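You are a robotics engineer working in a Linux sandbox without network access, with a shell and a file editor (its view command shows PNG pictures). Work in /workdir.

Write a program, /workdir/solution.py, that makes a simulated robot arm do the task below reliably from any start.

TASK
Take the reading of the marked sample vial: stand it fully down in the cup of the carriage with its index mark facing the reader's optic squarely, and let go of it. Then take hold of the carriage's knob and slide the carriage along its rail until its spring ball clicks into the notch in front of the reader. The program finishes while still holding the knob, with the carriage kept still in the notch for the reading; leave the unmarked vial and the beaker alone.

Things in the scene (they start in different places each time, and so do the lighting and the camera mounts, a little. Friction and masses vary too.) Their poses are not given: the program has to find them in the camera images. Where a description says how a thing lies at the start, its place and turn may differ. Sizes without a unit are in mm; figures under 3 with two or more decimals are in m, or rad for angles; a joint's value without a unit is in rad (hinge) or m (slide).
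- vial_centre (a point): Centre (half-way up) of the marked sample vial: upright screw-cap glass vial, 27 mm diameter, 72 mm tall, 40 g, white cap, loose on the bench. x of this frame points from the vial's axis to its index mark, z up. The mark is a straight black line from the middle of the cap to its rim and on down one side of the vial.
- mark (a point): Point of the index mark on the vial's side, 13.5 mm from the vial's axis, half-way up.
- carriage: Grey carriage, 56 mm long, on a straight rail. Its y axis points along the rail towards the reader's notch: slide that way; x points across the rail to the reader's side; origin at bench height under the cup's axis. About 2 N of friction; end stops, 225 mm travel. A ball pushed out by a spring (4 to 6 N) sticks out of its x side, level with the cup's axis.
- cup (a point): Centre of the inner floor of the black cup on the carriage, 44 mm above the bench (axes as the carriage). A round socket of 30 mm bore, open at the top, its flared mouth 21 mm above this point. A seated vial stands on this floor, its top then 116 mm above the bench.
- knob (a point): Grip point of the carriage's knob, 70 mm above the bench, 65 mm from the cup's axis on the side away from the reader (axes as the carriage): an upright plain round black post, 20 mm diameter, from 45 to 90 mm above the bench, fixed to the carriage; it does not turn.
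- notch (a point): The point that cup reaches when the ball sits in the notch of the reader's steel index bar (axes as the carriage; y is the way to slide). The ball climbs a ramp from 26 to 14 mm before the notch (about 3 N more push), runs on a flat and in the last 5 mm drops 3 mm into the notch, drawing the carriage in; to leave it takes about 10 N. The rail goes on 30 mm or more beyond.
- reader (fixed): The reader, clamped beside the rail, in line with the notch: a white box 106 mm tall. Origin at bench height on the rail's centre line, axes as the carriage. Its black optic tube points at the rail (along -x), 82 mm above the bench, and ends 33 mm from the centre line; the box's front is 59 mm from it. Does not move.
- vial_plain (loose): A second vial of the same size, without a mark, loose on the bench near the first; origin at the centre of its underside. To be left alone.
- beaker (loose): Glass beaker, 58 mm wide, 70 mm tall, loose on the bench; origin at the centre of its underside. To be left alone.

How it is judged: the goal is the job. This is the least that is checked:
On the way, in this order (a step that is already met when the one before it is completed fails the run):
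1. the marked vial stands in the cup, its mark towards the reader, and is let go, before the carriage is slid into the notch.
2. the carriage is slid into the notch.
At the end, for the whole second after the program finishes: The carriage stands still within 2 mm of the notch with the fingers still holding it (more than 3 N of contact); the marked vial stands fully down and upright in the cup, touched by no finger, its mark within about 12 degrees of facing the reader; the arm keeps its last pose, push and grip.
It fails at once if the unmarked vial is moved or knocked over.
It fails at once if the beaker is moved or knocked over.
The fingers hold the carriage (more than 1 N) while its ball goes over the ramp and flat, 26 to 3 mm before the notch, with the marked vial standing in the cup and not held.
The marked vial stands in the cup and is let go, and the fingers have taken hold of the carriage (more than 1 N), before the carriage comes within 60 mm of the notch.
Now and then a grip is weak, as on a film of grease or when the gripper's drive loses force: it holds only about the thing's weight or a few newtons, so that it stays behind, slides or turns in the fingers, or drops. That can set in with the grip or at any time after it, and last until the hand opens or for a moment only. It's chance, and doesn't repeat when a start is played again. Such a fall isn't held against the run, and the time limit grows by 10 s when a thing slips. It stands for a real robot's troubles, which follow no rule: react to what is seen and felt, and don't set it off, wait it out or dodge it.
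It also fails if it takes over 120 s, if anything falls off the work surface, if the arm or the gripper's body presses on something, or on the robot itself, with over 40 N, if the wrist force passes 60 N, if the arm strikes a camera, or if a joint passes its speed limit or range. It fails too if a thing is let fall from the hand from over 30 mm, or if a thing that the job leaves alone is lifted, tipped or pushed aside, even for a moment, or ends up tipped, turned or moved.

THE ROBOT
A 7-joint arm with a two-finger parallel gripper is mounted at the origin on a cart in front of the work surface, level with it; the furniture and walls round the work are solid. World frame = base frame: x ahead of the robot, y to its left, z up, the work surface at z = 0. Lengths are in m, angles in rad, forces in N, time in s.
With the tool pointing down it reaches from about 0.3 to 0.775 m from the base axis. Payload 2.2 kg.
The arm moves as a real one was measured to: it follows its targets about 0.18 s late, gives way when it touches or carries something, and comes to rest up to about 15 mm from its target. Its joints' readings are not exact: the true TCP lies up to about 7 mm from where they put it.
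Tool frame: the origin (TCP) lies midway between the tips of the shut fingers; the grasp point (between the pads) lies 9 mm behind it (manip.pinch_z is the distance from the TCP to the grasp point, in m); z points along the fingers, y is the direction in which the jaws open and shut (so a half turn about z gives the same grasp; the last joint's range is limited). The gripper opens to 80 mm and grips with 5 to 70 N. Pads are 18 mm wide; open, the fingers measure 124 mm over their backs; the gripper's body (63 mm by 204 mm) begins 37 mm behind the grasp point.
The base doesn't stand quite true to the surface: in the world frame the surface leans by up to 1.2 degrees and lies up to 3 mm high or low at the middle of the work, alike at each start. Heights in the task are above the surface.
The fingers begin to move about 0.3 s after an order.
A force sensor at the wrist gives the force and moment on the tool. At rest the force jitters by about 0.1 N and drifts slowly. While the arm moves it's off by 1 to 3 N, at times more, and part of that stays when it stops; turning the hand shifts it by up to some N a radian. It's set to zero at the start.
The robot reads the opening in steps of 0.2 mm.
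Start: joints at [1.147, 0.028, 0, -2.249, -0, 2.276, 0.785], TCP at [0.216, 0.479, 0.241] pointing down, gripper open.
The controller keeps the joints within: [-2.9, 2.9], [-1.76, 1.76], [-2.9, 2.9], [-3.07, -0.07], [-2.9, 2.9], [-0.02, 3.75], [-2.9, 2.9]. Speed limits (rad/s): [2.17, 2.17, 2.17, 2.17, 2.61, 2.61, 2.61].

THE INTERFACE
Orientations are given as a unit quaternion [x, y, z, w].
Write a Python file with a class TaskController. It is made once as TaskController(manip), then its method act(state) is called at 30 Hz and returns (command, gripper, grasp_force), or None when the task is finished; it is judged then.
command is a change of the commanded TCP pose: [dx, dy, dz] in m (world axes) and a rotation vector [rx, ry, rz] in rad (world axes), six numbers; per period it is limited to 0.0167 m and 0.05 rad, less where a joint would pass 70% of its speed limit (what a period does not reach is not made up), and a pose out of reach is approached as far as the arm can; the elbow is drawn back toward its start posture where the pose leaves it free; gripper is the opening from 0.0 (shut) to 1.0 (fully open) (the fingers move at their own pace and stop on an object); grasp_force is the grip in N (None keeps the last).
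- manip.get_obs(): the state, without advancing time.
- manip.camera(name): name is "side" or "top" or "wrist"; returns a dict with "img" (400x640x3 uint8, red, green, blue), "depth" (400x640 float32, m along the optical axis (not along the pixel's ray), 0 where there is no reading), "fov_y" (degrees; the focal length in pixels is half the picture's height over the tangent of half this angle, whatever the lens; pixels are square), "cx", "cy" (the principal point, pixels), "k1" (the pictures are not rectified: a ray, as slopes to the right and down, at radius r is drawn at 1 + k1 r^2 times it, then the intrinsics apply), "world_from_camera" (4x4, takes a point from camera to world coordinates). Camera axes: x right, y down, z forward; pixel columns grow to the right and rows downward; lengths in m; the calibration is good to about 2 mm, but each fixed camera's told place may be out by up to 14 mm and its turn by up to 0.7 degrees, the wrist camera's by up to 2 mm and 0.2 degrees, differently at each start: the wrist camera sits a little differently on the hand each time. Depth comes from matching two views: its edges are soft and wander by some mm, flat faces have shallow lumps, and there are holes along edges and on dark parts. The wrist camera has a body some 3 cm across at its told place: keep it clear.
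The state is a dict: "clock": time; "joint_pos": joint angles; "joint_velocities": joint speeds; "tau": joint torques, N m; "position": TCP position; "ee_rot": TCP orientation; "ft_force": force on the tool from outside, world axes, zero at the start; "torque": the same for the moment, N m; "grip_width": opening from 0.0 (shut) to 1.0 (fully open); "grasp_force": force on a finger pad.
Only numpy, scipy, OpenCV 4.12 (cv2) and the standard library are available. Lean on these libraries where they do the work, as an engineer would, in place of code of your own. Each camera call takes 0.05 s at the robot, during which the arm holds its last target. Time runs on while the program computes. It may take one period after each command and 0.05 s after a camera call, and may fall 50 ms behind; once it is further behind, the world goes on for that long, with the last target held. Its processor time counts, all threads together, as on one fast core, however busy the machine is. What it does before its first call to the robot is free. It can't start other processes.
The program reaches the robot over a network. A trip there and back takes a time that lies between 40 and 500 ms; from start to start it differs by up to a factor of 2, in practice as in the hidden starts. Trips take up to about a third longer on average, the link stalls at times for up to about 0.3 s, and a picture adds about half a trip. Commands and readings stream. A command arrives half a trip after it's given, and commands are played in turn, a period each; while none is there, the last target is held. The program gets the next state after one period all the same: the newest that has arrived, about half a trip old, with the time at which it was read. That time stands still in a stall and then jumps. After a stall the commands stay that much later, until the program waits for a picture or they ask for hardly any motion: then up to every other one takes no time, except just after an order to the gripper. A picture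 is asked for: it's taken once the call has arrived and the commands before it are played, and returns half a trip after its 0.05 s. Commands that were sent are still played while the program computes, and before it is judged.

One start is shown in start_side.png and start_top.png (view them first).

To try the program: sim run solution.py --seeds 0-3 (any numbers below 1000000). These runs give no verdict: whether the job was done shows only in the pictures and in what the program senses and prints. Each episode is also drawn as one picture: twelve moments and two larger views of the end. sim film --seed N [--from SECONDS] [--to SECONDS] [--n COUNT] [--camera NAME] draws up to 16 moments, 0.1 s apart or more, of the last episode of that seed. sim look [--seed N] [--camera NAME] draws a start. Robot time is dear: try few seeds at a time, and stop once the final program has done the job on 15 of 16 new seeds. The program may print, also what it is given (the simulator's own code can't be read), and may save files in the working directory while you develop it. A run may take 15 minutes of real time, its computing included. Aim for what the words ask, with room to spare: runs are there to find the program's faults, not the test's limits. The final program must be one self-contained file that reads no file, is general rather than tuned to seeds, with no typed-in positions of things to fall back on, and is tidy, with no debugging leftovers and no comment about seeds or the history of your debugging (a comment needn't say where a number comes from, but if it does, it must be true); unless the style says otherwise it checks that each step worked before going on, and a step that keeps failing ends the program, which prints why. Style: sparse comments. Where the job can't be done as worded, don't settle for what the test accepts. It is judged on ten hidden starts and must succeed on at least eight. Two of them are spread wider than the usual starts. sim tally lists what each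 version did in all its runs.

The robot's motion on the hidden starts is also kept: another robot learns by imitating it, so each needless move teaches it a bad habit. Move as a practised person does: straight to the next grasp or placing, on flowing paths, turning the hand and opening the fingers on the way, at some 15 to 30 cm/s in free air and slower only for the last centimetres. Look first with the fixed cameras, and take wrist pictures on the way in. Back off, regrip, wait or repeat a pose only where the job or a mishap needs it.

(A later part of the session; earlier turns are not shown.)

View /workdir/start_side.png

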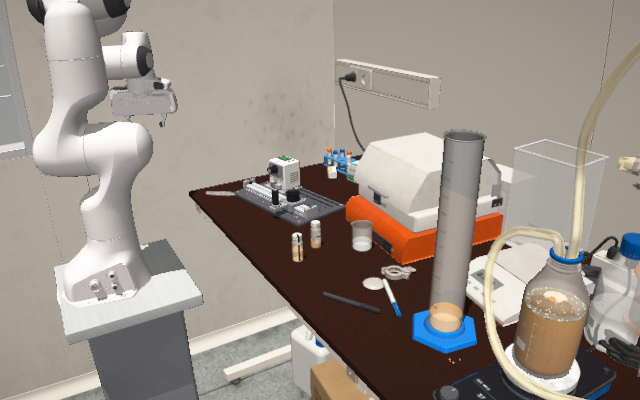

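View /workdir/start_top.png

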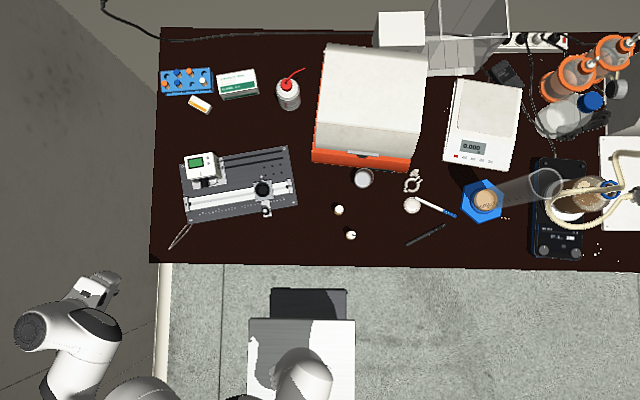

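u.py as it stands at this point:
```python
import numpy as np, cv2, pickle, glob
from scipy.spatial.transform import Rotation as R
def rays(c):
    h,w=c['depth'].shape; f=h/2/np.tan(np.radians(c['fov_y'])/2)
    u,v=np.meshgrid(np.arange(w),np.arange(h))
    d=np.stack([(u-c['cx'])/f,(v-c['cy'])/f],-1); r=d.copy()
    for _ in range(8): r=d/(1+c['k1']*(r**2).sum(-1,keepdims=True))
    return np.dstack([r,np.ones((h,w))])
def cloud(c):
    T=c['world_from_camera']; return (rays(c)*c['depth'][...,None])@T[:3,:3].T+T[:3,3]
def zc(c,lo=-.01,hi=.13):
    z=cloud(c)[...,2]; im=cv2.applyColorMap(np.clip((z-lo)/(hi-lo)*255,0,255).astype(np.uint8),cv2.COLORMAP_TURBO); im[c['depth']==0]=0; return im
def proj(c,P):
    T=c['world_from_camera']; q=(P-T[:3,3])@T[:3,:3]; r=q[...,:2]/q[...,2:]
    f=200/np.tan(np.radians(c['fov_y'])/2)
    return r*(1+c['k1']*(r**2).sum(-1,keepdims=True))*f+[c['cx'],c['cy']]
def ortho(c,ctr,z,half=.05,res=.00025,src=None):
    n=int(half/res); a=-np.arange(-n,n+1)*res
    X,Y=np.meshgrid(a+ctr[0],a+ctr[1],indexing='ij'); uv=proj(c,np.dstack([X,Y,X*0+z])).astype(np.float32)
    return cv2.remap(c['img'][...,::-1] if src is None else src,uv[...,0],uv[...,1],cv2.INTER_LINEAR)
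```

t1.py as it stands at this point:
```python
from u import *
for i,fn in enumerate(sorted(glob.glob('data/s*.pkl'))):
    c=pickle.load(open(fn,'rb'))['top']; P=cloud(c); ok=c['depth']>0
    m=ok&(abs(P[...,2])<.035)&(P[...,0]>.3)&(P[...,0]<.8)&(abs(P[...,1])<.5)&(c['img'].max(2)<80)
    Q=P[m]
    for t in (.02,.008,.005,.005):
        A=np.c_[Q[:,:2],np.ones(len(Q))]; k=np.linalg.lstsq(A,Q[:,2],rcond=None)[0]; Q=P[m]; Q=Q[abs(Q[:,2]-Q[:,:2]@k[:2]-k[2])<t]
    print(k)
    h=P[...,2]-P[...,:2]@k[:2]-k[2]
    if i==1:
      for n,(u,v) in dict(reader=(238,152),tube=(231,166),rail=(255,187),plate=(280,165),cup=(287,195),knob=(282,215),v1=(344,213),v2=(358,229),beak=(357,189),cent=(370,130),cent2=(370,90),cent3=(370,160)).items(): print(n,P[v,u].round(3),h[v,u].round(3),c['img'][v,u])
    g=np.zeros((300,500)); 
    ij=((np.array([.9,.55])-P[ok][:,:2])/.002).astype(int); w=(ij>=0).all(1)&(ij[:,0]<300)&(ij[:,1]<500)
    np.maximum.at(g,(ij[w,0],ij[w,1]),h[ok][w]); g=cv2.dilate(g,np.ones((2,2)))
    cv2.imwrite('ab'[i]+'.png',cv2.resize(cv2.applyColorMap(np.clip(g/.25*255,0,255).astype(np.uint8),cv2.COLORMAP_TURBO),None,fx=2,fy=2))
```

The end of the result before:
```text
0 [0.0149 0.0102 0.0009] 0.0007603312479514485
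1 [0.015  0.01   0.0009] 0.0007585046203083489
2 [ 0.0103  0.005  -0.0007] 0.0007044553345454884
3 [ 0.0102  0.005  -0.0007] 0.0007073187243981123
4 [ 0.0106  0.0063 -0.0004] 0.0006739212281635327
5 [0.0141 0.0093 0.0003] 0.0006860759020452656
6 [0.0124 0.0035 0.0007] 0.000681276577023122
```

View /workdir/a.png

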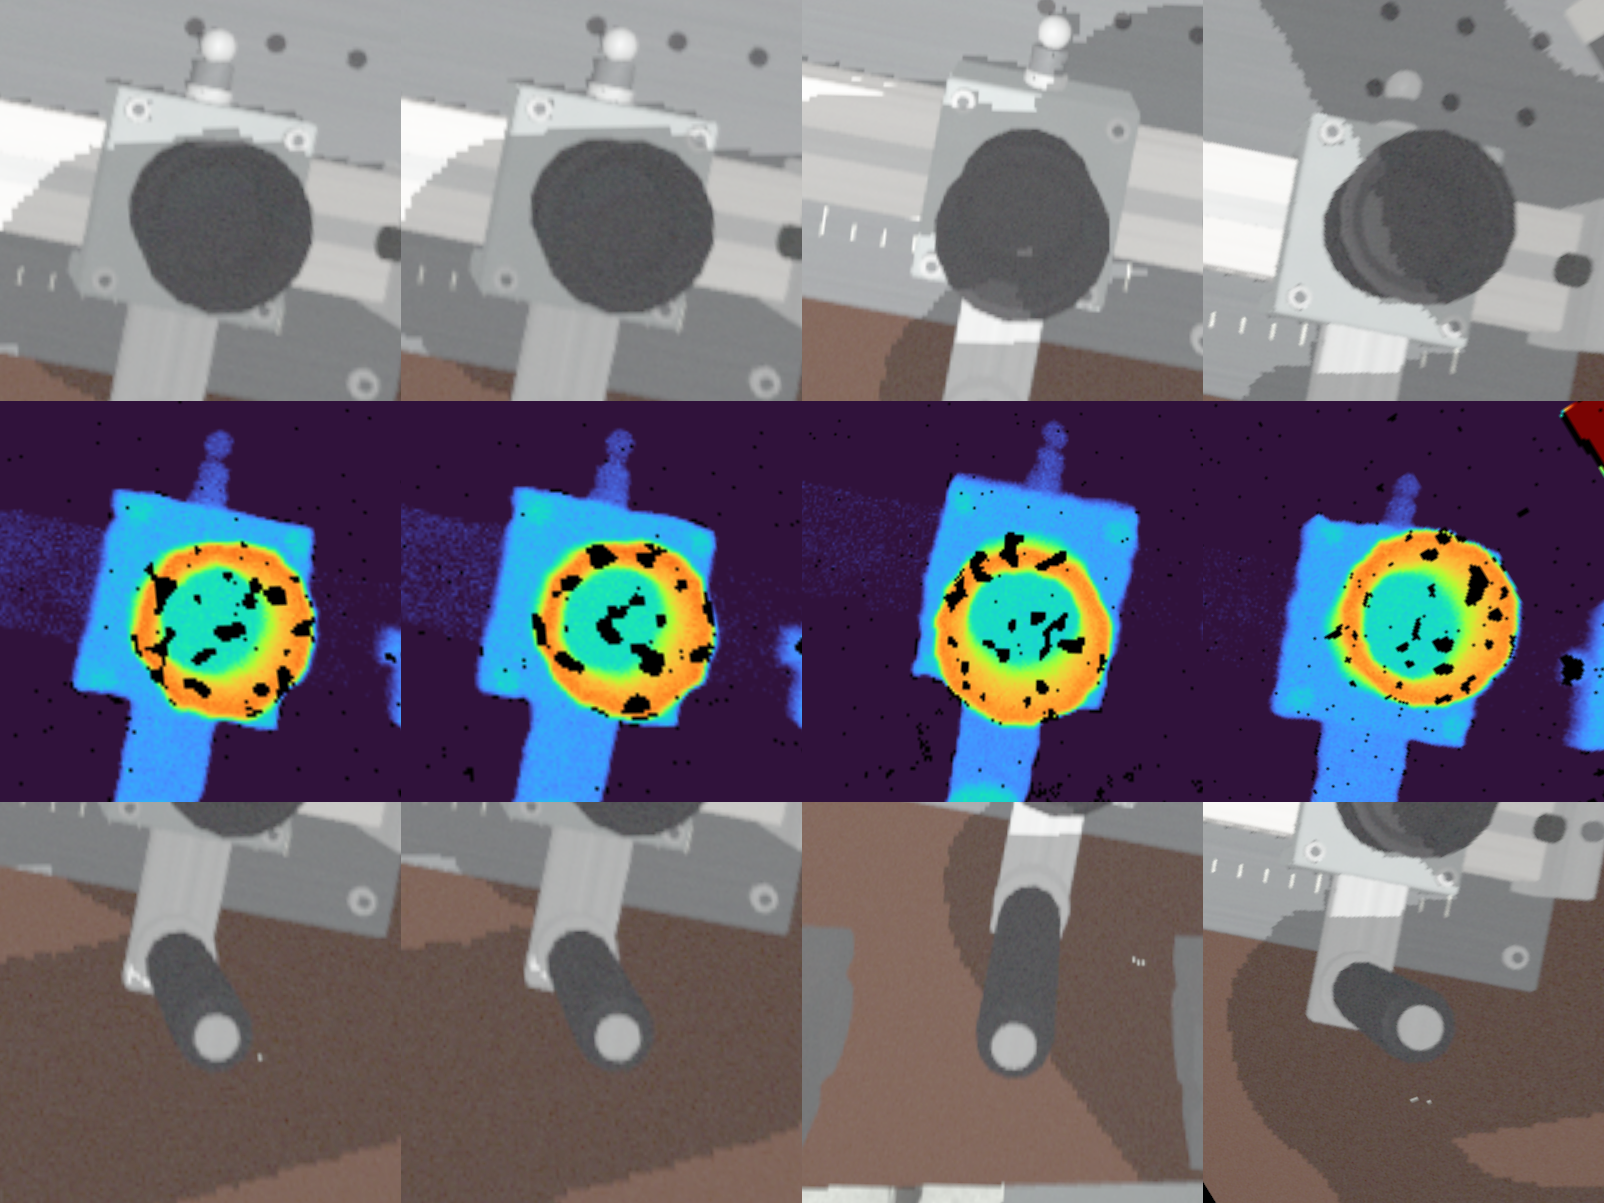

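```bash
cd /workdir; python -c "
from u import *
np.set_printoptions(precision=1,suppress=True,linewidth=200)
log,pics=pickle.load(open('data/probe.pkl','rb'))
for i,ctr in ((1,(.5245,.0605)),(5,(.523,.062)),(6,(.526,.058))):
    c=pics[i][0];P=cloud(c)[c['depth']>0]; r=np.hypot(*(P[:,:2]-ctr).T)
    print([ (int(a*1e3),round(float(np.median(P[(r>a)&(r<a+.001)&(P[:,2]<.1),2]))*1e3,1)) for a in np.arange(.008,.03,.001)])
rows=[]
for i in (2,3,4):
    c=pics[i][0];P=cloud(c);m=(c['depth']>0)&(np.hypot(P[...,0]-.426,P[...,1]+.14)<.03)&(P[...,2]>.066)&(P[...,2]<.08)
    z=np.median(P[m][:,2]); m&=P[...,2]>z-.002; q=P[m].mean(0);print(q*1e3)
    rows.append(np.vstack([ortho(c,q,z,.025,.000125),ortho(c,q,z,.025,.000125,zc(c,.05,.08))]))
cv2.imwrite('a.png',np.hstack(rows))
c=pics[4][0]; st=pics[4][2]; P=(cloud(c)-st['position'])@R.from_quat(st['ee_rot']).as_matrix(); P=P[(c['depth']>0)&(P[...,2]<.01)]
print(c['depth'][c['depth']>0].min())
for z in np.arange(0,-.05,-.005):
    Q=P[(abs(P[:,2]-z)<.0025)&(abs(P[:,0])<.02)]
    for s in (1,-1):
        q=Q[Q[:,1]*s>0]
        if len(q)>20: print(round(z*1e3),s,np.percentile(q[:,1],[2,98])*1e3,np.percentile(q[:,0],[50,90])*1e3)
d=pickle.load(open('data/s1_388573.pkl','rb'))['top']
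cv2.imwrite('b.png',np.hstack([ortho(d,(.57,.15),z,.2,.0006) for z in (.029,.107)]))
"
```

View /workdir/a.png

View /workdir/b.png

```text
[(8, 46.6), (9, 46.3), (10, 46.4), (11, 46.7), (12, 46.7), (13, 53.2), (14, 60.1), (15, 60.2), (16, 63.3), (17, 65.1), (18, 66.1), (19, 62.2), (20, 63.3), (21, 52.7), (22, 42.7), (23, 42.3), (24, 42.2), (25, 42.1), (26, 42.0), (27, 42.0), (28, 41.5), (29, 41.0)]
[(8, 45.7), (9, 45.7), (10, 45.8), (11, 45.7), (12, 45.7), (13, 46.0), (14, 47.5), (15, 56.1), (16, 62.2), (17, 64.1), (18, 63.6), (19, 64.9), (20, 64.9), (21, 42.4), (22, 41.3), (23, 41.5), (24, 41.4), (25, 41.2), (26, 41.2), (27, 41.2), (28, 40.3), (29, 38.5)]
[(8, 45.5), (9, 45.5), (10, 45.6), (11, 48.9), (12, 52.2), (13, 59.1), (14, 60.8), (15, 63.5), (16, 65.2), (17, 65.3), (18, 65.2), (19, 65.3), (20, 65.1), (21, 59.8), (22, 53.2), (23, 51.2), (24, 41.2), (25, 41.1), (26, 41.0), (27, 41.1), (28, 41.1), (29, 40.8)]
[ 423.8 -148.7   69.9]
[ 423.3 -148.9   70. ]
[ 423.2 -147.9   70.1]
0.0680422
0 1 [25.3 54.6] [0.2 4.7]
0 -1 [-52.3 -23.2] [-1.5  4.6]
-5 1 [25.  42.9] [6.4 7.1]
-5 -1 [-41.1 -22.7] [5.3 6.8]
-10 1 [24.9 50.9] [6.7 7.4]
-10 -1 [-44.2 -23. ] [6.4 7.1]
-15 1 [24.9 40.1] [6.5 7.4]
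-15 -1 [-40.3 -22.8] [6.2 7.1]
-20 1 [25.5 41.3] [0.5 7. ]
-20 -1 [-39.9 -23.1] [0.1 6.8]
-25 1 [35.1 46.2] [2.5 7.7]
-25 -1 [-44.7 -32.7] [1.3 7.4]
-30 1 [37.7 48.8] [6.2 8.3]
-30 -1 [-46.8 -35.5] [3.7 8. ]
-35 1 [37.  51.5] [8.2 9. ]
-35 -1 [-50.3 -34.8] [8.1 8.9]
-40 1 [36.5 49.9] [8.4 9.2]
-40 -1 [-47.9 -33.9] [8.3 9. ]
-45 1 [36.5 49.2] [9.  9.5]
-45 -1 [-46.5 -34.3] [9.2 9.5]
```

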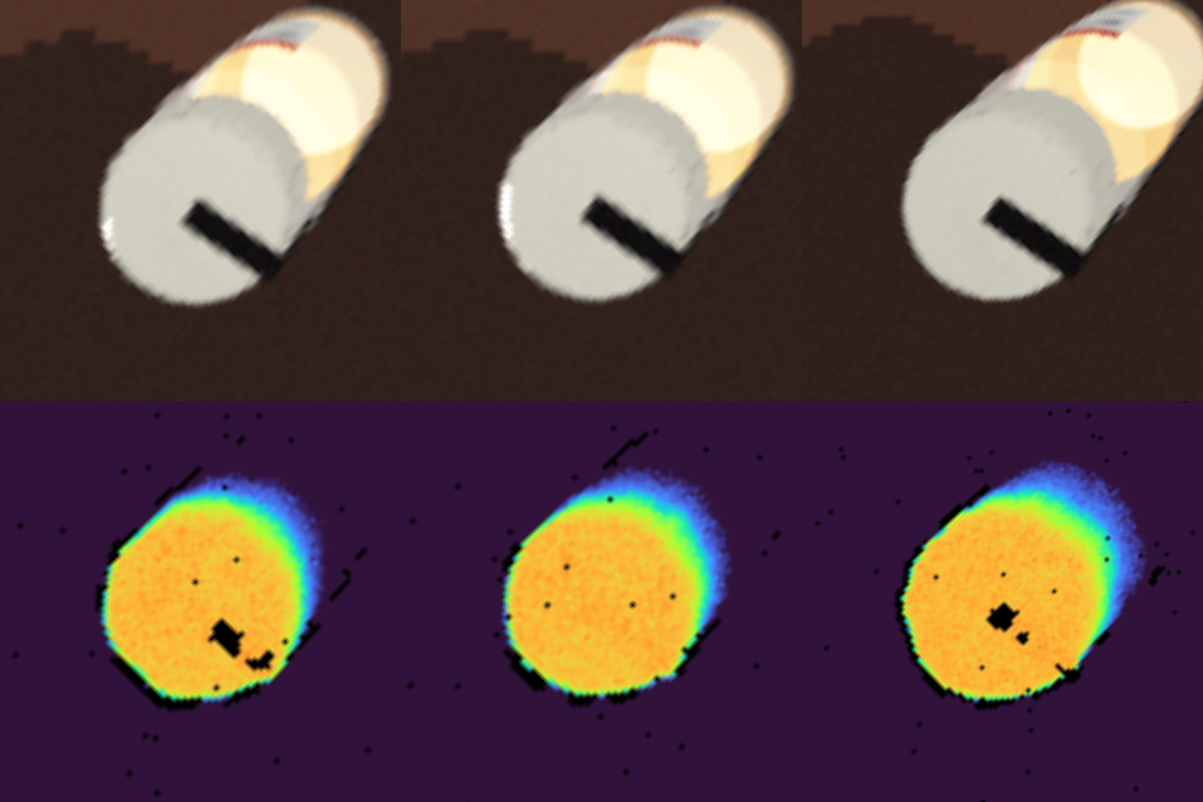

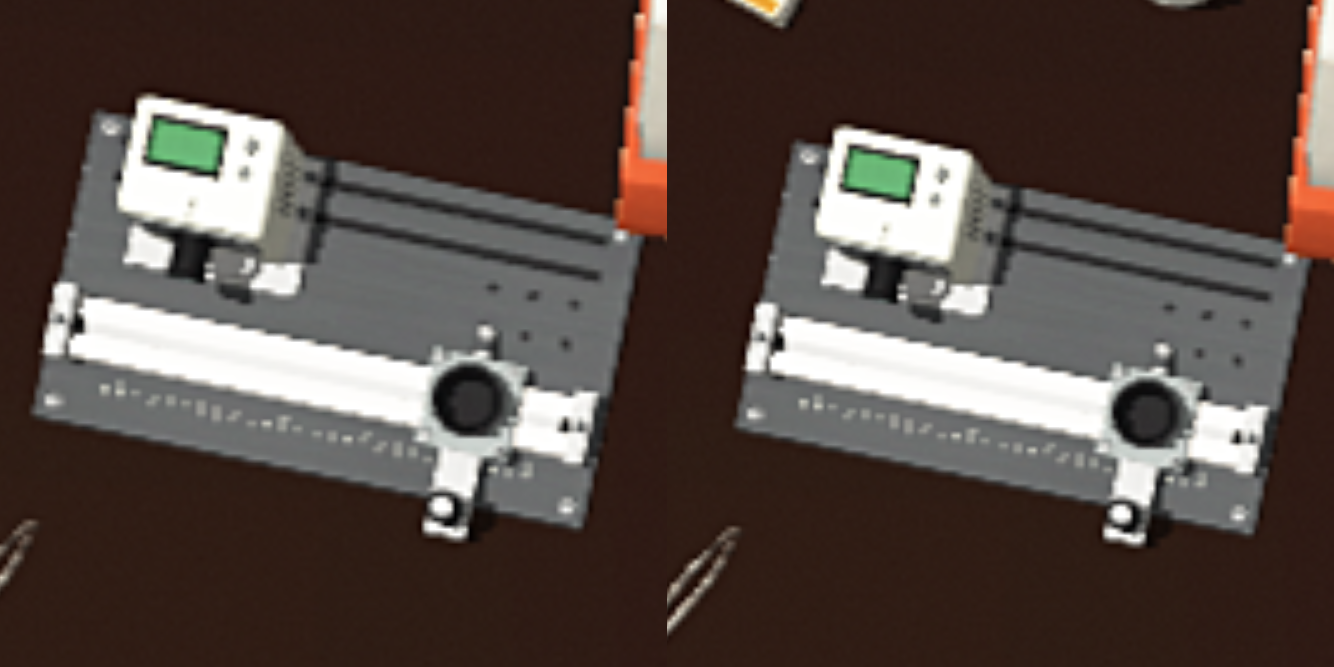

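```bash
cd /workdir; cat > p_see.py <<'E'
"""Stand the marked vial in the carriage's cup, then slide the carriage into the reader's notch."""
from dataclasses import dataclass

import cv2
import numpy as np
from scipy.optimize import least_squares
from scipy.spatial.transform import Rotation

DT = 1 / 30
UP = np.array([0.0, 0.0, 1.0])

VIAL_H, VIAL_R, CAP_R = 0.072, 0.0135, 0.012
CUP_FLOOR, CUP_RIM = 0.044, 0.065
KNOB_OFFSET, KNOB_TOP, KNOB_GRIP = 0.065, 0.090, 0.072
READER_TOP, READER_OFFSET, RAIL_TOP, PLATE_TOP = 0.106, 0.093, 0.028, 0.012

# Outlines as (radius, height below the top) of the things that are fitted to depth points.
CUP_OUTLINE = np.array([[0, 21], [15, 21], [15, 6], [18, 0], [21.5, 0], [21.5, 6], [19, 8], [19, 24]]) / 1000
VIAL_OUTLINE = np.array([[0, 0], [12, 0], [12, 12], [13.5, 18], [13.5, 72]]) / 1000


class Failure(Exception):
    """The job cannot go on."""


def wrap(angle):
    return (angle + np.pi) % (2 * np.pi) - np.pi


def heading(angle):
    angle = np.asarray(angle, float)
    return np.stack([np.cos(angle), np.sin(angle), np.zeros_like(angle)], -1)


def flat_distance(a, b):
    return np.hypot(a[..., 0] - b[..., 0], a[..., 1] - b[..., 1])


# ---------------------------------------------------------------- seeing

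class View:
    """A picture with a world point and a height above the bench for each pixel."""

    def __init__(self, shot):
        self.img, depth, self.pose = shot["img"], shot["depth"], shot["world_from_camera"]
        self.focal = depth.shape[0] / 2 / np.tan(np.radians(shot["fov_y"]) / 2)
        self.centre, self.k1 = np.array([shot["cx"], shot["cy"]]), shot["k1"]
        self.grey = cv2.cvtColor(self.img, cv2.COLOR_RGB2GRAY).astype(np.float32)
        v, u = np.indices(depth.shape, np.float32)
        x, y = (u - float(shot["cx"])) / float(self.focal), (v - float(shot["cy"])) / float(self.focal)
        scale, r2 = 1.0, x * x + y * y
        for _ in range(3):
            scale = 1 / (1 + float(self.k1) * r2 * scale * scale)
        local = np.dstack([x * scale * depth, y * scale * depth, depth])
        self.points = cv2.transform(local, self.pose[:3])
        self.valid = depth > 0
        self.plane = np.zeros(3)
        self.height = np.where(self.valid, self.points[..., 2], -1)

    def level(self):
        """Fit the bench, and measure heights from it."""
        pts = self.points[::4, ::4][self.valid[::4, ::4]]
        pts = pts[(abs(pts[:, 2]) < 0.04) & (pts[:, 0] > 0.3) & (np.hypot(pts[:, 0], pts[:, 1]) < 0.9)]
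        rows = np.c_[pts[:, :2], np.ones(len(pts))]
        near = np.ones(len(pts), bool)
        for band in (0.012, 0.006, 0.004, 0.004, 0.004):
            self.plane = np.linalg.lstsq(rows[near], pts[near, 2], rcond=None)[0]
            near = abs(pts[:, 2] - rows @ self.plane) < band
        self.height = np.where(self.valid, self.points[..., 2] - self.bench(self.points), -1).astype(np.float32)
        return self

    def bench(self, point):
        return point[..., 0] * self.plane[0] + point[..., 1] * self.plane[1] + self.plane[2]

    def lifted(self, point, height):
        out = np.array(point, float)
        out[..., 2] = self.bench(out) + height
        return out

    def sample(self, layer, points):
        """A layer's values where world points are drawn; NaN outside the picture."""
        local = (points - self.pose[:3, 3]) @ self.pose[:3, :3]
        ray = local[..., :2] / local[..., 2:]
        pixel = ray * (1 + self.k1 * (ray ** 2).sum(-1, keepdims=True)) * self.focal + self.centre
        pixel = pixel.reshape(-1, points.shape[-2], 2).astype(np.float32)
        values = cv2.remap(layer, pixel, None, cv2.INTER_LINEAR, borderValue=np.nan)
        return values.reshape(points.shape[:-1])

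    def blobs(self, mask, least):
        count, labels, stats, _ = cv2.connectedComponentsWithStats(mask.astype(np.uint8))
        for i in range(1, count):
            x, y, w, h, area = stats[i]
            if area >= least:
                rows, cols = np.nonzero(labels[y:y + h, x:x + w] == i)
                yield rows + y, cols + x

    def around(self, point, radius, low, high):
        z = self.points[..., 2]
        return self.valid & (z > low) & (z < high) & (flat_distance(self.points, point.astype(np.float32)) < radius)


@dataclass
class Vial:
    top: np.ndarray
    mark: float
    contrast: float


@dataclass
class Rail:
    yaw: float
    cup: np.ndarray
    travel: float

    @property
    def along(self):
        return heading(self.yaw + np.pi / 2)

    @property
    def knob(self):
        return self.cup - KNOB_OFFSET * heading(self.yaw) + (KNOB_TOP - CUP_RIM) * UP


def disc(radius, step):
    ticks = np.arange(-int(radius / step), int(radius / step) + 1) * step
    grid = np.stack(np.meshgrid(ticks, ticks, [0.0]), -1).reshape(-1, 3)
    return grid[np.hypot(grid[:, 0], grid[:, 1]) <= radius]


def read_mark_far(view, top):
    """Mark on a cap a few pixels wide: centre on the white disc, then find its darkest spoke."""
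    shifts, angles = disc(0.005, 0.0007), np.radians(np.arange(0, 360, 6))
    light = np.minimum(view.sample(view.grey, top + shifts[:, None] + disc(CAP_R, 0.002)), 200)
    top = top + shifts[np.argmax(light.mean(1))]
    spokes = view.sample(view.grey, top + heading(angles)[:, None] * np.linspace(0.002, 0.008, 5)[:, None]).mean(1)
    dark = np.maximum(np.median(spokes) - spokes, 0)
    aim = dark ** 2 @ heading(angles)
    return Vial(top, np.arctan2(aim[1], aim[0]), dark.max() / np.median(spokes))


def read_mark(view, top):
    """Mark on a cap seen from close by: the long axis of the dark stripe, pointing away from the middle."""
    grid = disc(CAP_R - 0.0012, 0.0002)
    grey = view.sample(view.grey, top + grid[:, None])[:, 0]
    seen = np.isfinite(grey)
    if seen.mean() < 0.5:
        return Vial(top, 0.0, 0.0)
    white = np.percentile(grey[seen], 40)
    stripe = grid[seen][grey[seen] < 0.5 * white]
    if not 0.04 < len(stripe) / len(grid) < 0.25:
        return Vial(top, 0.0, 0.0)
    middle = stripe.mean(0)
    angle = np.arctan2(middle[1], middle[0])
    for _ in range(3):
        steps, across = np.linspace(0.002, 0.010, 17), np.linspace(-0.0035, 0.0035, 36)
        out, side = heading(angle), heading(angle + np.pi / 2)
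        root = top + side * (middle @ side)
        patch = view.sample(view.grey, root + steps[:, None, None] * out + across[:, None] * side)
        dark = np.clip(0.8 - patch / white, 0, 0.5)
        rows = dark.sum(1) > 3
        if rows.sum() < 6:
            break
        angle += np.arctan(np.polyfit(steps[rows], dark[rows] @ across / dark[rows].sum(1), 1)[0])
    return Vial(top, wrap(angle), 1 - np.percentile(grey[seen], 3) / white)


def find_vials_far(view, rail):
    """Upright vials in the top picture, the likeliest to be marked first."""
    reach = np.hypot(view.points[..., 0], view.points[..., 1])
    vials = []
    for blob in view.blobs((view.height > 0.05) & (reach > 0.28) & (reach < 0.8), 20):
        pts, height = view.points[blob], view.height[blob]
        top = view.lifted(pts.mean(0), VIAL_H)
        if (0.009 < np.percentile(flat_distance(pts, top), 90) < 0.018 and 0.06 < np.percentile(height, 80) < 0.082
                and np.median(view.grey[blob]) > 110 and flat_distance(top, rail.knob) > 0.025):
            vials.append(read_mark_far(view, top))
    return sorted(vials, key=lambda vial: -vial.contrast)


def find_round_tops(view, guess, radius, reach, band):
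    """Centres of the flat round tops near a guessed one, in a wrist picture."""
    tops = []
    near = view.around(guess, reach, guess[2] - band, guess[2] + band)
    for blob in view.blobs(cv2.morphologyEx(near.astype(np.uint8), cv2.MORPH_CLOSE, np.ones((3, 3))), 200):
        pts = view.points[blob][near[blob]]
        pts = pts[pts[:, 2] > np.percentile(pts[:, 2], 90) - 0.0025]
        (x, y), _ = cv2.minEnclosingCircle(pts[:, :2])
        top = np.array([x, y, np.median(pts[:, 2])])
        hull = cv2.moments(cv2.convexHull(pts[:, :2] * 1000))
        if 0.75 < np.sqrt(hull["m00"] / np.pi) / 1000 / radius < 1.3:
            top[:2] = hull["m10"] / hull["m00"] / 1000, hull["m01"] / hull["m00"] / 1000
            tops.append(top)
    return sorted(tops, key=lambda top: flat_distance(top, guess))


def find_marked(view, guess, reach, band=0.014):
    for top in find_round_tops(view, guess, CAP_R, reach, band):
        vial = read_mark(view, top)
        if vial.contrast > 0.5:
            return vial
    return None


def find_rail(view):
    """Rail direction, cup and distance to the notch, from the top picture."""
    red, green, blue = cv2.split(view.img.astype(np.float32))
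    screen = (green > 1.15 * red) & (green > 1.1 * blue)
    boxes = [blob for blob in view.blobs(abs(view.height - READER_TOP) < 0.012, 300)
             if len(blob[0]) < 1500 and screen[blob].sum() > 20]
    if not boxes:
        raise Failure("the reader is not in the top picture")
    box = max(boxes, key=lambda blob: screen[blob].sum())
    reader = view.points[box].mean(0).astype(float)

    def strip(origin, yaw, across, along, height):
        offsets = across[:, None, None] * heading(yaw) + along[:, None] * heading(yaw + np.pi / 2)
        return view.lifted(origin + offsets, height)

    def match(yaw):
        spots = strip(reader, yaw, np.array([-0.035, -0.01, 0, 0.01, 0.035]) - READER_OFFSET,
                      np.linspace(-0.2, 0.02, 23), RAIL_TOP)
        wanted = np.array([PLATE_TOP, RAIL_TOP, RAIL_TOP, RAIL_TOP, PLATE_TOP])[:, None]
        return (abs(view.sample(view.height, spots) - wanted) < 0.007).sum()

    yaw = max(np.radians(np.arange(-180, 180, 3)), key=match)
    origin = reader - READER_OFFSET * heading(yaw)

    # The carriage: a black cup on the centre line with the knob standing beside it.
    steps = np.arange(-0.24, -0.04, 0.002)
    knobs = [view.points[blob].mean(0) for blob in view.blobs((view.height > 0.06) & (view.height < 0.1), 8)
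             if len(blob[0]) < 120]
    line = origin - KNOB_OFFSET * heading(yaw) + steps[:, None] * heading(yaw + np.pi / 2)
    knob = min(knobs, key=lambda k: flat_distance(line, k).min(), default=None)
    if knob is None or flat_distance(line, knob).min() > 0.02:
        raise Failure("the carriage's knob is not in the top picture")
    cup = view.lifted(knob + KNOB_OFFSET * heading(yaw), 0.056)
    shifts = disc(0.014, 0.0007)
    ring = 0.0245 * heading(np.linspace(0, 2 * np.pi, 32, endpoint=False))
    inside = np.minimum(view.sample(view.grey, cup + shifts[:, None] + ring * 0.75), 130)
    outside = np.minimum(view.sample(view.grey, cup + shifts[:, None] + ring), 130)
    cup = cup + shifts[np.argmax((outside - inside).mean(1))]

    # The bright rail between the carriage and the far stop gives the direction.
    for _ in range(2):
        across = np.linspace(-0.028, 0.028, 57)
        along = np.linspace(0.04, (reader - cup) @ heading(yaw + np.pi / 2) + 0.025, 40)
        grey = view.sample(view.grey, strip(cup, yaw, across, along, RAIL_TOP))
        low, high = np.percentile(grey, [15, 75], axis=0)
        light = np.clip((grey - low) / (high - low + 1) * 2 - 0.5, 0, 1)
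        middle = across @ light / (light.sum(0) + 1e-6)
        line = least_squares(lambda k: k[0] * along + k[1] - middle, [0, 0], loss="cauchy", f_scale=0.0005).x
        yaw -= np.arctan(line[0])
    return Rail(wrap(yaw), view.lifted(cup, CUP_RIM), (reader - cup) @ heading(yaw + np.pi / 2))


def outline_distance(points, top, axis, outline):
    """Distance of points from a turned outline whose top centre and axis are given."""
    below = (top - points) @ axis
    radius = np.linalg.norm(points - top + below[:, None] * axis, axis=1)
    offset, edge = np.c_[radius, below][:, None] - outline[:-1], np.diff(outline, axis=0)
    part = np.clip((offset * edge).sum(2) / (edge ** 2).sum(1), 0, 1)
    return np.linalg.norm(offset - part[..., None] * edge, axis=2).min(1)


def thin(points, count):
    return points[::max(1, len(points) // count)].astype(float)


def find_cup(view, guess):
    """Centre of the cup's mouth in a wrist picture, or None."""
    pts = view.points[view.around(guess, 0.055, guess[2] - 0.027, guess[2] + 0.008) & (view.grey < 70)]
    pts = thin(pts[flat_distance(pts, guess) < 0.05], 600)
    rim = thin(pts[pts[:, 2] > guess[2] - 0.01], 150)
    if len(rim) < 30:
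        return None
    spots = guess + disc(0.03, 0.002)
    start = spots[np.argmax((abs(flat_distance(spots[:, None], rim) - 0.0185) < 0.004).sum(1))]
    pts = pts[(flat_distance(pts, start) < 0.025)]
    start[2] = np.percentile(pts[:, 2], 90)
    pts = pts[(pts[:, 2] > start[2] - 0.018) | (flat_distance(pts, start) < 0.016)]
    fit = least_squares(lambda top: outline_distance(pts, top, UP, CUP_OUTLINE), start,
                        loss="soft_l1", f_scale=0.001, x_scale=0.001, max_nfev=20)
    return fit.x if len(pts) > 80 and np.median(fit.fun) < 0.0015 else None


def find_held(view, guess):
    """The vial between the fingers, and the unit vector up its axis; None if it is not there."""
    near = view.around(guess, 0.03, guess[2] - VIAL_H, guess[2] + 0.012)
    side = view.pose[:3, 0]
    pts = view.points[near]
    pts = thin(pts[abs((pts - guess) @ side) < 0.0105], 500)
    if len(pts) < 100:
        return None
    ahead = np.cross(UP, side)

    def unpack(k):
        axis = UP + k[3] * ahead + k[4] * side
        return k[:3], axis / np.linalg.norm(axis)

    start = np.r_[guess[:2], np.percentile(pts[:, 2], 92), 0, 0]
    fit = least_squares(lambda k: outline_distance(pts, *unpack(k), VIAL_OUTLINE), start, loss="soft_l1",
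                        f_scale=0.001, x_scale=[0.001] * 3 + [0.02] * 2, max_nfev=20)
    if np.median(fit.fun) > 0.0015:
        return None
    top, axis = unpack(fit.x)
    return read_mark(view, top), axis
E
cat > t2.py <<'E'
from p_see import *
import pickle,glob,time
np.set_printoptions(precision=4,suppress=True,linewidth=200)
for fn in sorted(glob.glob('data/s*.pkl')):
    c=pickle.load(open(fn,'rb'))['top']; t=time.time(); v=View(c).level(); t1=time.time(); r=find_rail(v); t2=time.time(); vs=find_vials_far(v,r); print(r,vs,t1-t,t2-t1,time.time()-t2)
log,pics=pickle.load(open('data/probe.pkl','rb'))
for i,(c,_,_) in enumerate(pics):
    t=time.time();v=View(c); cup=find_cup(v,r.cup); k=find_round_tops(v,r.knob,.01,.04,.012)
    print(i,cup,k,[(flat_distance(cup,q),np.arctan2(*(cup-q)[1::-1])) for q in k if cup is not None],find_marked(v,vs[0].top,.1),time.time()-t)
E
python t2.py
```

```text
Rail(yaw=np.float64(0.17965412099458122), cup=array([0.5362, 0.1245, 0.0639]), travel=np.float64(0.13958351015887768)) [Vial(top=array([ 0.4701, -0.0934,  0.0655]), mark=np.float64(-1.9553736545541993), contrast=np.float32(0.51263)), Vial(top=array([ 0.4438, -0.2167,  0.0626]), mark=np.float64(1.641310411069611), contrast=np.float32(0.0066711176))] 0.03476214408874512 0.0541386604309082 0.02042078971862793
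Rail(yaw=np.float64(-0.2031549881169319), cup=array([0.5262, 0.0659, 0.0653]), travel=np.float64(0.16795107703649953)) [Vial(top=array([ 0.4257, -0.1404,  0.069 ]), mark=np.float64(-1.7460763534801358), contrast=np.float32(0.44138837)), Vial(top=array([ 0.4723, -0.1011,  0.0697]), mark=np.float64(-1.3398005372201736), contrast=np.float32(0.0036155623))] 0.022221803665161133 0.04743623733520508 0.018431663513183594
Traceback (most recent call last):
  File "/workdir/t2.py", line 8, in <module>
    t=time.time();v=View(c); cup=find_cup(v,r.cup); k=find_round_tops(v,r.knob,.01,.04,.012)
                                                      ~~~~~~~~~~~~~~~^^^^^^^^^^^^^^^^^^^^^^^
  File "/workdir/p_see.py", line 187, in find_round_tops
    (x, y), _ = cv2.minEnclosingCircle(pts[:, :2])
                ~~~~~~~~~~~~~~~~~~~~~~^^^^^^^^^^^^
cv2.error: OpenCV(4.12.0) /io/opencv/modules/imgproc/src/shapedescr.cpp:201: error: (-215:Assertion failed) count >= 0 && (depth == CV_32F || depth == CV_32S) in function 'minEnclosingCircle'
```

```bash
cd /workdir; python - <<'E'
s=open('p_see.py').read()
s=s.replace("""        (x, y), _ = cv2.minEnclosingCircle(pts[:, :2])
        top = np.array([x, y, np.median(pts[:, 2])])
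""","").replace("""            top[:2] = hull["m10"] / hull["m00"] / 1000, hull["m01"] / hull["m00"] / 1000
            tops.append(top)
""","""            middle = np.array([hull["m10"], hull["m01"]]) / hull["m00"] / 1000
            tops.append(np.r_[middle, np.median(pts[:, 2])])
""")
open('p_see.py','w').write(s)
E
python t2.py
cat > p_move.py <<'E'


# ---------------------------------------------------------------- moving
# A pose is [x, y, z, yaw, pitch, roll]; with zero angles the tool points down, its camera side ahead.

FAST, TURN_RATE = 0.28, 1.3
OPENING = 0.080


def attitude(pose):
    return Rotation.from_euler("ZYX", [pose[3], pose[4], np.pi + pose[5]])


def make_pose(point, yaw, pitch=0.0):
    return np.r_[point, yaw, pitch, 0.0]


def shift(vector):
    return np.r_[vector, 0.0, 0.0, 0.0]


class Stroke:
    """A smooth change of pose. Overlapping strokes add up to a flowing path."""

    def __init__(self, change, speed=FAST, start=0.0, ramp=0.45):
        self.change, self.start = change, start
        self.cruise = max(np.linalg.norm(change[:3]) / speed, np.linalg.norm(change[3:]) / TURN_RATE, 0.02)
        self.ramp = min(ramp, np.sqrt(self.cruise * ramp))
        self.cruise = max(self.cruise, self.ramp)

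    @property
    def end(self):
        return self.start + self.cruise + self.ramp

    def at(self, time):
        def run_up(t):
            part = np.clip(t / self.ramp, 0, 1)
            return self.ramp * (part ** 3 - part ** 4 / 2) + max(t - self.ramp, 0)
        time -= self.start
        return self.change * (run_up(time) - run_up(time - self.cruise)) / self.cruise


class Arm:
    """Follows an intended pose, and cancels the arm's standing error while it is in free air."""

    def __init__(self, manip, state):
        self.manip, self.state = manip, state
        self.goal = np.zeros(6)
        self.goal = self.pose
        self.sent = self.goal.copy()
        self.lagged = [self.sent.copy(), self.sent.copy()]
        self.expected = [self.sent.copy()]
        self.trim, self.trimming = np.zeros(6), np.ones(6)
        self.trips = [0.3]
        self.opening, self.force = OPENING, 20.0

    @property
    def pose(self):
        turn = Rotation.from_quat(self.state["ee_rot"]) * Rotation.from_euler("x", np.pi)
        angles = turn.as_euler("ZYX")
        angles[0] = self.goal[3] + wrap(angles[0] - self.goal[3])
        return np.r_[self.state["position"], angles]

    @property
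    def width(self):
        return self.state["grip_width"] * OPENING

    @property
    def trip(self):
        return float(np.median(self.trips))

    def _model(self):
        self.lagged[0] += 0.26 * (self.sent - self.lagged[0])
        self.lagged[1] += 0.26 * (self.lagged[0] - self.lagged[1])
        self.expected.append(self.lagged[1].copy())

    def _update_trim(self):
        # Readings are a trip behind the commands, so only axes that were nearly still are trusted.
        delay = int(self.trip / DT) + 2
        window = np.array(self.expected[-delay - 6:-delay + 3 or None] or self.expected)
        unit = np.array([0.0015] * 3 + [0.01] * 3)
        still = 1 / (1 + (np.ptp(window, axis=0) / unit) ** 4)
        self.trim += 0.12 * still * self.trimming * (window[-min(3, len(window))] - self.pose - self.trim)
        self.trim = np.clip(self.trim, -10 * unit, 10 * unit)

    def command(self):
        self._update_trim()
        change = self.goal + self.trim - self.sent
        change[:3] /= max(1, np.linalg.norm(change[:3]) / 0.016)
        change[3:] /= max(1, np.linalg.norm(change[3:]) / 0.048)
        turn = (attitude(self.sent + change) * attitude(self.sent).inv()).as_rotvec()
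        self.sent = self.sent + change
        self._model()
        return np.r_[change[:3], turn], self.opening / OPENING, self.force

    def look(self, camera):
        shot = self.manip.camera(camera)
        before, self.state = self.state["clock"], self.manip.get_obs()
        spent = self.state["clock"] - before
        self.trips.append(np.clip((spent - 0.05) / 1.5, 0.04, 0.5))
        for _ in range(round(spent / DT)):
            self._model()
        return View(shot)

    def move(self, *strokes, until=None, early=0.0, then=None):
        """Play strokes; brake and return True once `until` holds. `then` is called `early` s before the end."""
        origin, end = self.goal.copy(), max(stroke.end for stroke in strokes)
        time, rate, stopped = 0.0, 1.0, False
        while time < end and rate > 0:
            stopped = stopped or (until is not None and until())
            rate -= 0.125 * stopped
            time += rate * DT
            self.goal = origin + sum(stroke.at(time) for stroke in strokes)
            if then and not stopped and time >= end - early:
                then, _ = None, then()
            yield
        return stopped

    def wait(self, seconds, until=None):
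        for _ in range(round(seconds / DT)):
            if until is not None and until():
                return True
            yield
        return False

    def set_fingers(self, opening, force=None):
        self.opening, self.force = opening, force or self.force

    def await_grip(self, diameter):
        """Wait for the closing fingers to stop; True if they hold something of this size."""
        def pressing():
            return self.state["grasp_force"] > 0.7 * self.force or self.width < diameter - 0.008
        yield from self.wait(1.3 + self.trip, pressing)
        return abs(self.width - diameter) < 0.005 and self.state["grasp_force"] > 0.5 * self.force


def clearance(pose, opening, obstacles):
    """Least distance from the fingers, the gripper's body and the wrist camera to obstacle points."""
    if len(obstacles) == 0:
        return 1.0
    local = (obstacles - pose[:3]) @ attitude(pose).as_matrix()
    local[:, 1] = abs(local[:, 1])
    boxes = [((-0.010, 0, -0.022), (0.010, opening / 2 + 0.017, 0)),
             ((-0.011, 0, -0.046), (0.011, opening / 2 + 0.024, -0.022)),
             ((-0.032, 0, -0.20), (0.032, 0.102, -0.046)),
             ((0.0, 0, -0.13), (0.092, 0.030, -0.075))]
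    return min(np.linalg.norm(local - np.clip(local, low, high), axis=1).min() for low, high in boxes)


def yaw_in_range(pose):
    """Whether the last joint can reach this pose's yaw with a margin."""
    return abs(np.arctan2(pose[1], pose[0]) + np.pi / 4 - pose[3]) < 2.55


E
cat > p_job.py <<'E'
# ---------------------------------------------------------------- the job

VIAL_OPENING, VIAL_FORCE, VIAL_DEPTH = 0.048, 20.0, 0.015
KNOB_OPENING, KNOB_FORCE = 0.056, 35.0
HOVER, CARRY = 0.05, 0.098


class TaskController:
    def __init__(self, manip):
        self.manip, self.arm, self.job = manip, None, None
        self.sink = VIAL_DEPTH + manip.pinch_z

    def act(self, state):
        if self.arm is None:
            self.arm, self.job = Arm(self.manip, state), self.run()
        self.arm.state = state
        try:
            next(self.job)
        except StopIteration:
            return None
        except Failure as failure:
            print("Stopped:", failure)
            return None
        return self.arm.command()

    def run(self):
        vial = self.survey()
        vial = yield from self.approach(vial)
        yield from self.pick(vial)
        yield from self.carry(vial)
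        yield from self.insert()
        knob = yield from self.go_to_knob()
        yield from self.grip_knob(knob)
        yield from self.slide()

    def survey(self):
        view = self.arm.look("top").level()
        self.rail = find_rail(view)
        vials = find_vials_far(view, self.rail)
        if not vials:
            raise Failure("no vial is in the top picture")
        keep = (view.height > 0.018) & (view.points[..., 0] > 0.3) & (flat_distance(view.points, vials[0].top) > 0.024)
        keep &= np.minimum(flat_distance(view.points, vials[0].top), flat_distance(view.points, self.rail.cup)) < 0.2
        pts = np.c_[view.points[keep][:, :2], np.maximum(view.height[keep], VIAL_H)]
        self.obstacles = np.unique(np.round(pts / 0.005), axis=0) * 0.005
        vials[0].top[2], self.rail.cup[2] = VIAL_H, CUP_RIM
        return vials[0]

    def plan_yaws(self, vial, turn_cost):
        near = self.obstacles[flat_distance(self.obstacles, vial.top) < 0.14]
        tall = self.obstacles[self.obstacles[:, 2] > 0.12]
        now, best = self.arm.goal[3], None
        for yaw in now + np.radians(np.arange(-270, 271, 6)):
            grasp = make_pose(vial.top - self.sink * UP, yaw)
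            if not yaw_in_range(grasp):
                continue
            end = self.rail.yaw + wrap(yaw - vial.mark)
            for end in (end, end - np.sign(end - self.rail.yaw) * 2 * np.pi):
                place = make_pose(self.rail.cup + (CUP_FLOOR + VIAL_H - CUP_RIM - self.sink) * UP, end)
                cost = turn_cost * abs(yaw - now) + 0.4 * abs(end - yaw) + abs(end - self.rail.yaw)
                if yaw_in_range(place) and (best is None or cost < best[0]):
                    room = min(clearance(grasp, VIAL_OPENING, near), clearance(place, KNOB_OPENING, tall))
                    cost += 500 * max(0, 0.016 - room)
                    if best is None or cost < best[0]:
                        best = cost, yaw, end
        return best[1:]

    def approach(self, vial):
        arm = self.arm
        yaw, _ = self.plan_yaws(vial, 0.1)
        arm.set_fingers(VIAL_OPENING)
        yield from arm.move(Stroke(make_pose(vial.top + HOVER * UP, yaw) - arm.goal, ramp=0.6))
        seen = find_marked(arm.look("wrist"), vial.top, 0.13)
        if seen is None:
            raise Failure("no marked vial")
        error = (seen.top - vial.top) * [1, 1, 0]
        self.obstacles += error
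        self.rail.cup += seen.top - vial.top
        return seen

    def pick(self, vial):
        arm = self.arm
        yaw, self.place_yaw = self.plan_yaws(vial, 2.0)
        change = make_pose(vial.top - self.sink * UP, yaw) - arm.goal
        over = Stroke(change * [1, 1, 0, 1, 1, 1], 0.15)
        down = Stroke(change * [0, 0, 1, 0, 0, 0], 0.15, max(0, over.end - 0.35))
        yield from arm.move(over, down, early=0.05, then=lambda: arm.set_fingers(0, VIAL_FORCE))
        arm.trimming[:] = 0
        held = yield from arm.await_grip(2 * VIAL_R)
        if not held:
            raise Failure("no grip")

    def carry(self, vial):
        arm = self.arm
        top = self.rail.cup + (CARRY + VIAL_H - CUP_RIM) * UP
        change = make_pose(top - self.sink * UP, self.place_yaw) - arm.goal
        arm.trimming[:] = 1
        yield from arm.move(Stroke(change * [0, 0, 1, 0, 0, 0], 0.22), Stroke(change * [1, 1, 0, 1, 1, 1], 0.25, 0.35, 0.55))

    def insert(self):
        arm = self.arm
        view = arm.look("wrist")
        hand = view.pose @ self.camera_from_tool
        cup = find_cup(view, self.rail.cup)
        vial, axis = find_held(view, hand[:3, 3] + self.sink * UP)
        self.rail.cup = cup
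        yaw = arm.goal[3] + wrap(np.arctan2(hand[1, 0], hand[0, 0]) - arm.goal[3]) + wrap(self.rail.yaw - vial.mark)
        bottom = hand[:3, :3].T @ (vial.top - VIAL_H * UP - hand[:3, 3])
        print('held', bottom, axis, vial, cup)
        seat = make_pose(cup - (CUP_RIM - CUP_FLOOR) * UP, yaw)
        seat[:3] -= attitude(seat).apply(bottom)
        change = seat - arm.goal
        over = Stroke(change * [1, 1, 0, 1, 1, 1], 0.1)
        down = Stroke(shift((change[2] + 0.026) * UP), 0.1, max(0, over.end - 0.4))
        enter = Stroke(shift(-0.028 * UP), 0.04, down.end - 0.2, 0.2)
        yield from arm.move(over, down, enter)
        arm.trimming[:] = 0
        yield from arm.wait(0.7)

    def go_to_knob(self):
        arm = self.arm
        arm.set_fingers(KNOB_OPENING)
        yield from arm.wait(1.5, lambda: arm.width > 0.031)
        arm.trimming[:] = 1
        change = make_pose(self.rail.knob + 0.02 * UP + 0.012 * heading(self.rail.yaw), self.rail.yaw) - arm.goal
        turn = Stroke(change * [0, 0, 1, 1, 1, 1], 0.1)
        out = Stroke(change * [1, 1, 0, 0, 0, 0], 0.15, max(0, abs(change[3]) - 0.3) / TURN_RATE)
        yield from arm.move(turn, out)
        view = arm.look("wrist")
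        vial = find_marked(view, self.rail.cup + (CUP_FLOOR + VIAL_H - CUP_RIM) * UP, 0.03)
        knobs = find_round_tops(view, self.rail.knob, 0.009, 0.03, 0.01)
        print('seated', vial, self.rail, knobs, self.rail.knob)
        return knobs[0] if knobs else self.rail.knob

    def grip_knob(self, knob):
        arm = self.arm
        grip = make_pose(knob - (KNOB_TOP - KNOB_GRIP + self.manip.pinch_z) * UP, self.rail.yaw)
        change = grip - arm.goal
        yield from arm.move(Stroke(change * [1, 1, 0, 1, 1, 1], 0.1), Stroke(change * [0, 0, 1, 0, 0, 0], 0.12),
                            early=0.1, then=lambda: arm.set_fingers(0, KNOB_FORCE))
        arm.trimming[:] = 0
        held = yield from arm.await_grip(0.02)
        if not held:
            raise Failure("no grip")

    def slide(self):
        arm = self.arm
        along = self.rail.along
        print('slide', arm.state['clock'], along, self.rail.travel)
        fast = Stroke(shift(along * (self.rail.travel - 0.03)), 0.15)
        yield from arm.move(fast, Stroke(shift(along * 0.048), 0.015, fast.end - 0.3))
        yield from arm.wait(1.0)
        yield from arm.move(Stroke(shift(-along * 0.014), 0.015))
        yield from arm.wait(1.0)
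E
python - <<'E'
s=open('/workdir/p_job.py').read()
s=s.replace("self.camera_from_tool","TOOL_IN_CAM")
s+='''
TOOL_IN_CAM=np.linalg.inv(np.array([[ 2.75652270e-05,-9.39017351e-01,-3.43869763e-01,7.39197199e-02],[ 9.99999919e-01,1.63954363e-04,-3.67554175e-04,1.06657887e-02],[ 4.01518696e-04,-3.43869725e-01,9.39017279e-01,-9.23078215e-02],[0,0,0,1]]))
'''
open('/workdir/p_job.py','w').write(s)
E
cat > tail.py <<'E'


import pickle, traceback
_T = TaskController
class _M:
    def __init__(s, m, o): s.m=m; s.o=o; s.pinch_z=m.pinch_z
    def get_obs(s): return s.m.get_obs()
    def camera(s, n):
        c=s.m.camera(n); s.o.pics.append((n,c,len(s.o.log))); return c
class TaskController(_T):
    def __init__(s, m):
        s.log=[]; s.pics=[]; super().__init__(_M(m,s))
    def act(s, st):
        try: r=super().act(st)
        except Exception: print(traceback.format_exc()); r=None
        g=s.job; names=[]
        while g is not None and hasattr(g,'gi_code'): names.append(g.gi_code.co_name); g=g.gi_yieldfrom
        a=s.arm; s.log.append(dict(a.state,goal=a.goal.copy(),sent=a.sent.copy(),pose=a.pose,opening=a.opening,phase='/'.join(names[1:])))
        if r is None:
            k=int(abs(s.pics[0][1]['world_from_camera'][0,3])*1e6); print('log',k,'t',st['clock'],'trips',np.round(a.trips,2))
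            pickle.dump((s.log,s.pics,dict(vars(s.rail))),open('data/r%d.pkl'%k,'wb'))
        return r
E
cat > mk.sh <<'E'
cat p_see.py p_move.py p_job.py > solution.py; cat solution.py tail.py > dev.py
E
cat > show.py <<'E'
from u import *; import sys
np.set_printoptions(precision=1,suppress=True,linewidth=220,sign=' ',floatmode='fixed')
log,pics,rail=pickle.load(open('data/r%s.pkl'%sys.argv[1],'rb')); step=int(sys.argv[2]); pat=sys.argv[3].split(',') if len(sys.argv)>3 else ['']
Q=R.from_euler('z',rail['yaw']).as_matrix(); o=rail['cup']*[1,1,0]
for i,l in enumerate(log):
    if i%step==0 and any(p in l['phase'] for p in pat):
        f=lambda p:np.r_[(p[:3]-o)@Q*1e3,np.degrees(p[3:])]
        print(i,'%.2f'%l['clock'],l['phase'][:18],f(l['goal'])[:4],'trim',(f(l['sent'])-f(l['goal']))[:3],'err',f(l['pose'])-f(l['goal']),'F',l['ft_force']@Q,'w %.1f %.1f'%(l['grip_width']*80,l['grasp_force']))
ims=[c['img'][...,::-1] for n,c,_ in pics]; ims+=[ims[0]*0]*(len(ims)%2)
cv2.imwrite('a.png',np.vstack([np.hstack(ims[i:i+2]) for i in range(0,len(ims),2)]))
E
sh mk.sh; sim run dev.py --seeds 0
```

```text
Rail(yaw=np.float64(0.17965412099458122), cup=array([0.5362, 0.1245, 0.0639]), travel=np.float64(0.13958351015887768)) [Vial(top=array([ 0.4701, -0.0934,  0.0655]), mark=np.float64(-1.9553736545541993), contrast=np.float32(0.51263)), Vial(top=array([ 0.4438, -0.2167,  0.0626]), mark=np.float64(1.641310411069611), contrast=np.float32(0.0066711176))] 0.04345417022705078 0.06307101249694824 0.022100448608398438
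Rail(yaw=np.float64(-0.2031549881169319), cup=array([0.5262, 0.0659, 0.0653]), travel=np.float64(0.16795107703649953)) [Vial(top=array([ 0.4257, -0.1404,  0.069 ]), mark=np.float64(-1.7460763534801358), contrast=np.float32(0.44138837)), Vial(top=array([ 0.4723, -0.1011,  0.0697]), mark=np.float64(-1.3398005372201736), contrast=np.float32(0.0036155623))] 0.025684595108032227 0.05518817901611328 0.018570423126220703
0 [0.5235 0.0614 0.0671] [array([0.4599, 0.0741, 0.0918])] [(np.float64(0.06486457024487519), np.float64(-0.19738462173505744))] Vial(top=array([ 0.4263, -0.149 ,  0.0705]), mark=np.float64(-2.1834517778320808), contrast=np.float32(0.9324694)) 0.0797884464263916
1 [0.5234 0.0615 0.0672] [array([0.4598, 0.0743, 0.0919])] [(np.float64(0.06488363707972117), np.float64(-0.1984466025153442))] Vial(top=array([ 0.4266, -0.1486,  0.0705]), mark=np.float64(-2.190536999220426), contrast=np.float32(0.93601805)) 0.07029414176940918
2 [0.52   0.0638 0.065 ] [] [] Vial(top=array([ 0.4231, -0.1485,  0.07  ]), mark=np.float64(-2.161524839856509), contrast=np.float32(0.92302245)) 0.09772920608520508
3 [0.5199 0.0638 0.0658] [] [] Vial(top=array([ 0.4228, -0.1484,  0.07  ]), mark=np.float64(-2.1696650734213394), contrast=np.float32(0.92755115)) 0.10266351699829102
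4 None [] [] Vial(top=array([ 0.4225, -0.1473,  0.0702]), mark=np.float64(-2.166090037597481), contrast=np.float32(0.9303885)) 0.03901529312133789
5 [0.5219 0.0619 0.0664] [array([0.4581, 0.0738, 0.0912])] [(np.float64(0.0648079253038451), np.float64(-0.183465463105268))] Vial(top=array([ 0.4251, -0.149 ,  0.07  ]), mark=np.float64(-2.176418209537935), contrast=np.float32(0.9343348)) 0.07052063941955566
6 [0.5256 0.061  0.0664] [array([0.4617, 0.0744, 0.0914])] [(np.float64(0.06524307310908217), np.float64(-0.2061899144355393))] Vial(top=array([ 0.4279, -0.1495,  0.0713]), mark=np.float64(-2.1852131475042316), contrast=np.float32(0.94768643)) 0.06238961219787598
seed 0: ran (24.74 s, 0.24 s of it while the program computed)
  peaks (forces smoothed over 0.04 s; joint_speed as a share of its limit): {'wrist_N': 7.14, 'joint_speed': 0.37}
  printed:
    held [0.00039427 0.00104763 0.04858066] [ 6.12369303e-04 -1.12591253e-02  9.99936427e-01] Vial(top=array([0.51904915, 0.05468834, 0.16734129]), mark=np.float64(-0.22138819165414336), contrast=np.float32(0.9530461)) [0.52189915 0.06186896 0.06651775]
    seated Vial(top=array([0.52160502, 0.06239618, 0.11834043]), mark=np.float64(-0.25281638022817665), contrast=np.float32(0.9542243)) Rail(yaw=np.float64(-0.2031549881169319), cup=array([0.52189915, 0.06186896, 0.06651775]), travel=np.float64(0.16795107703649953)) [array([0.4575307 , 0.07531733, 0.0919244 ])] [0.45823588 0.07498339 0.09151775]
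    slide 14.9917 [0.20176044 0.9794349  0.        ] 0.16795107703649953
    log 388573 t 23.0917 trips [0.3  0.19 0.34 0.32 0.36]
seed 0 drawn, picture: /workdir/pics/film_4_0.png
1 run
```

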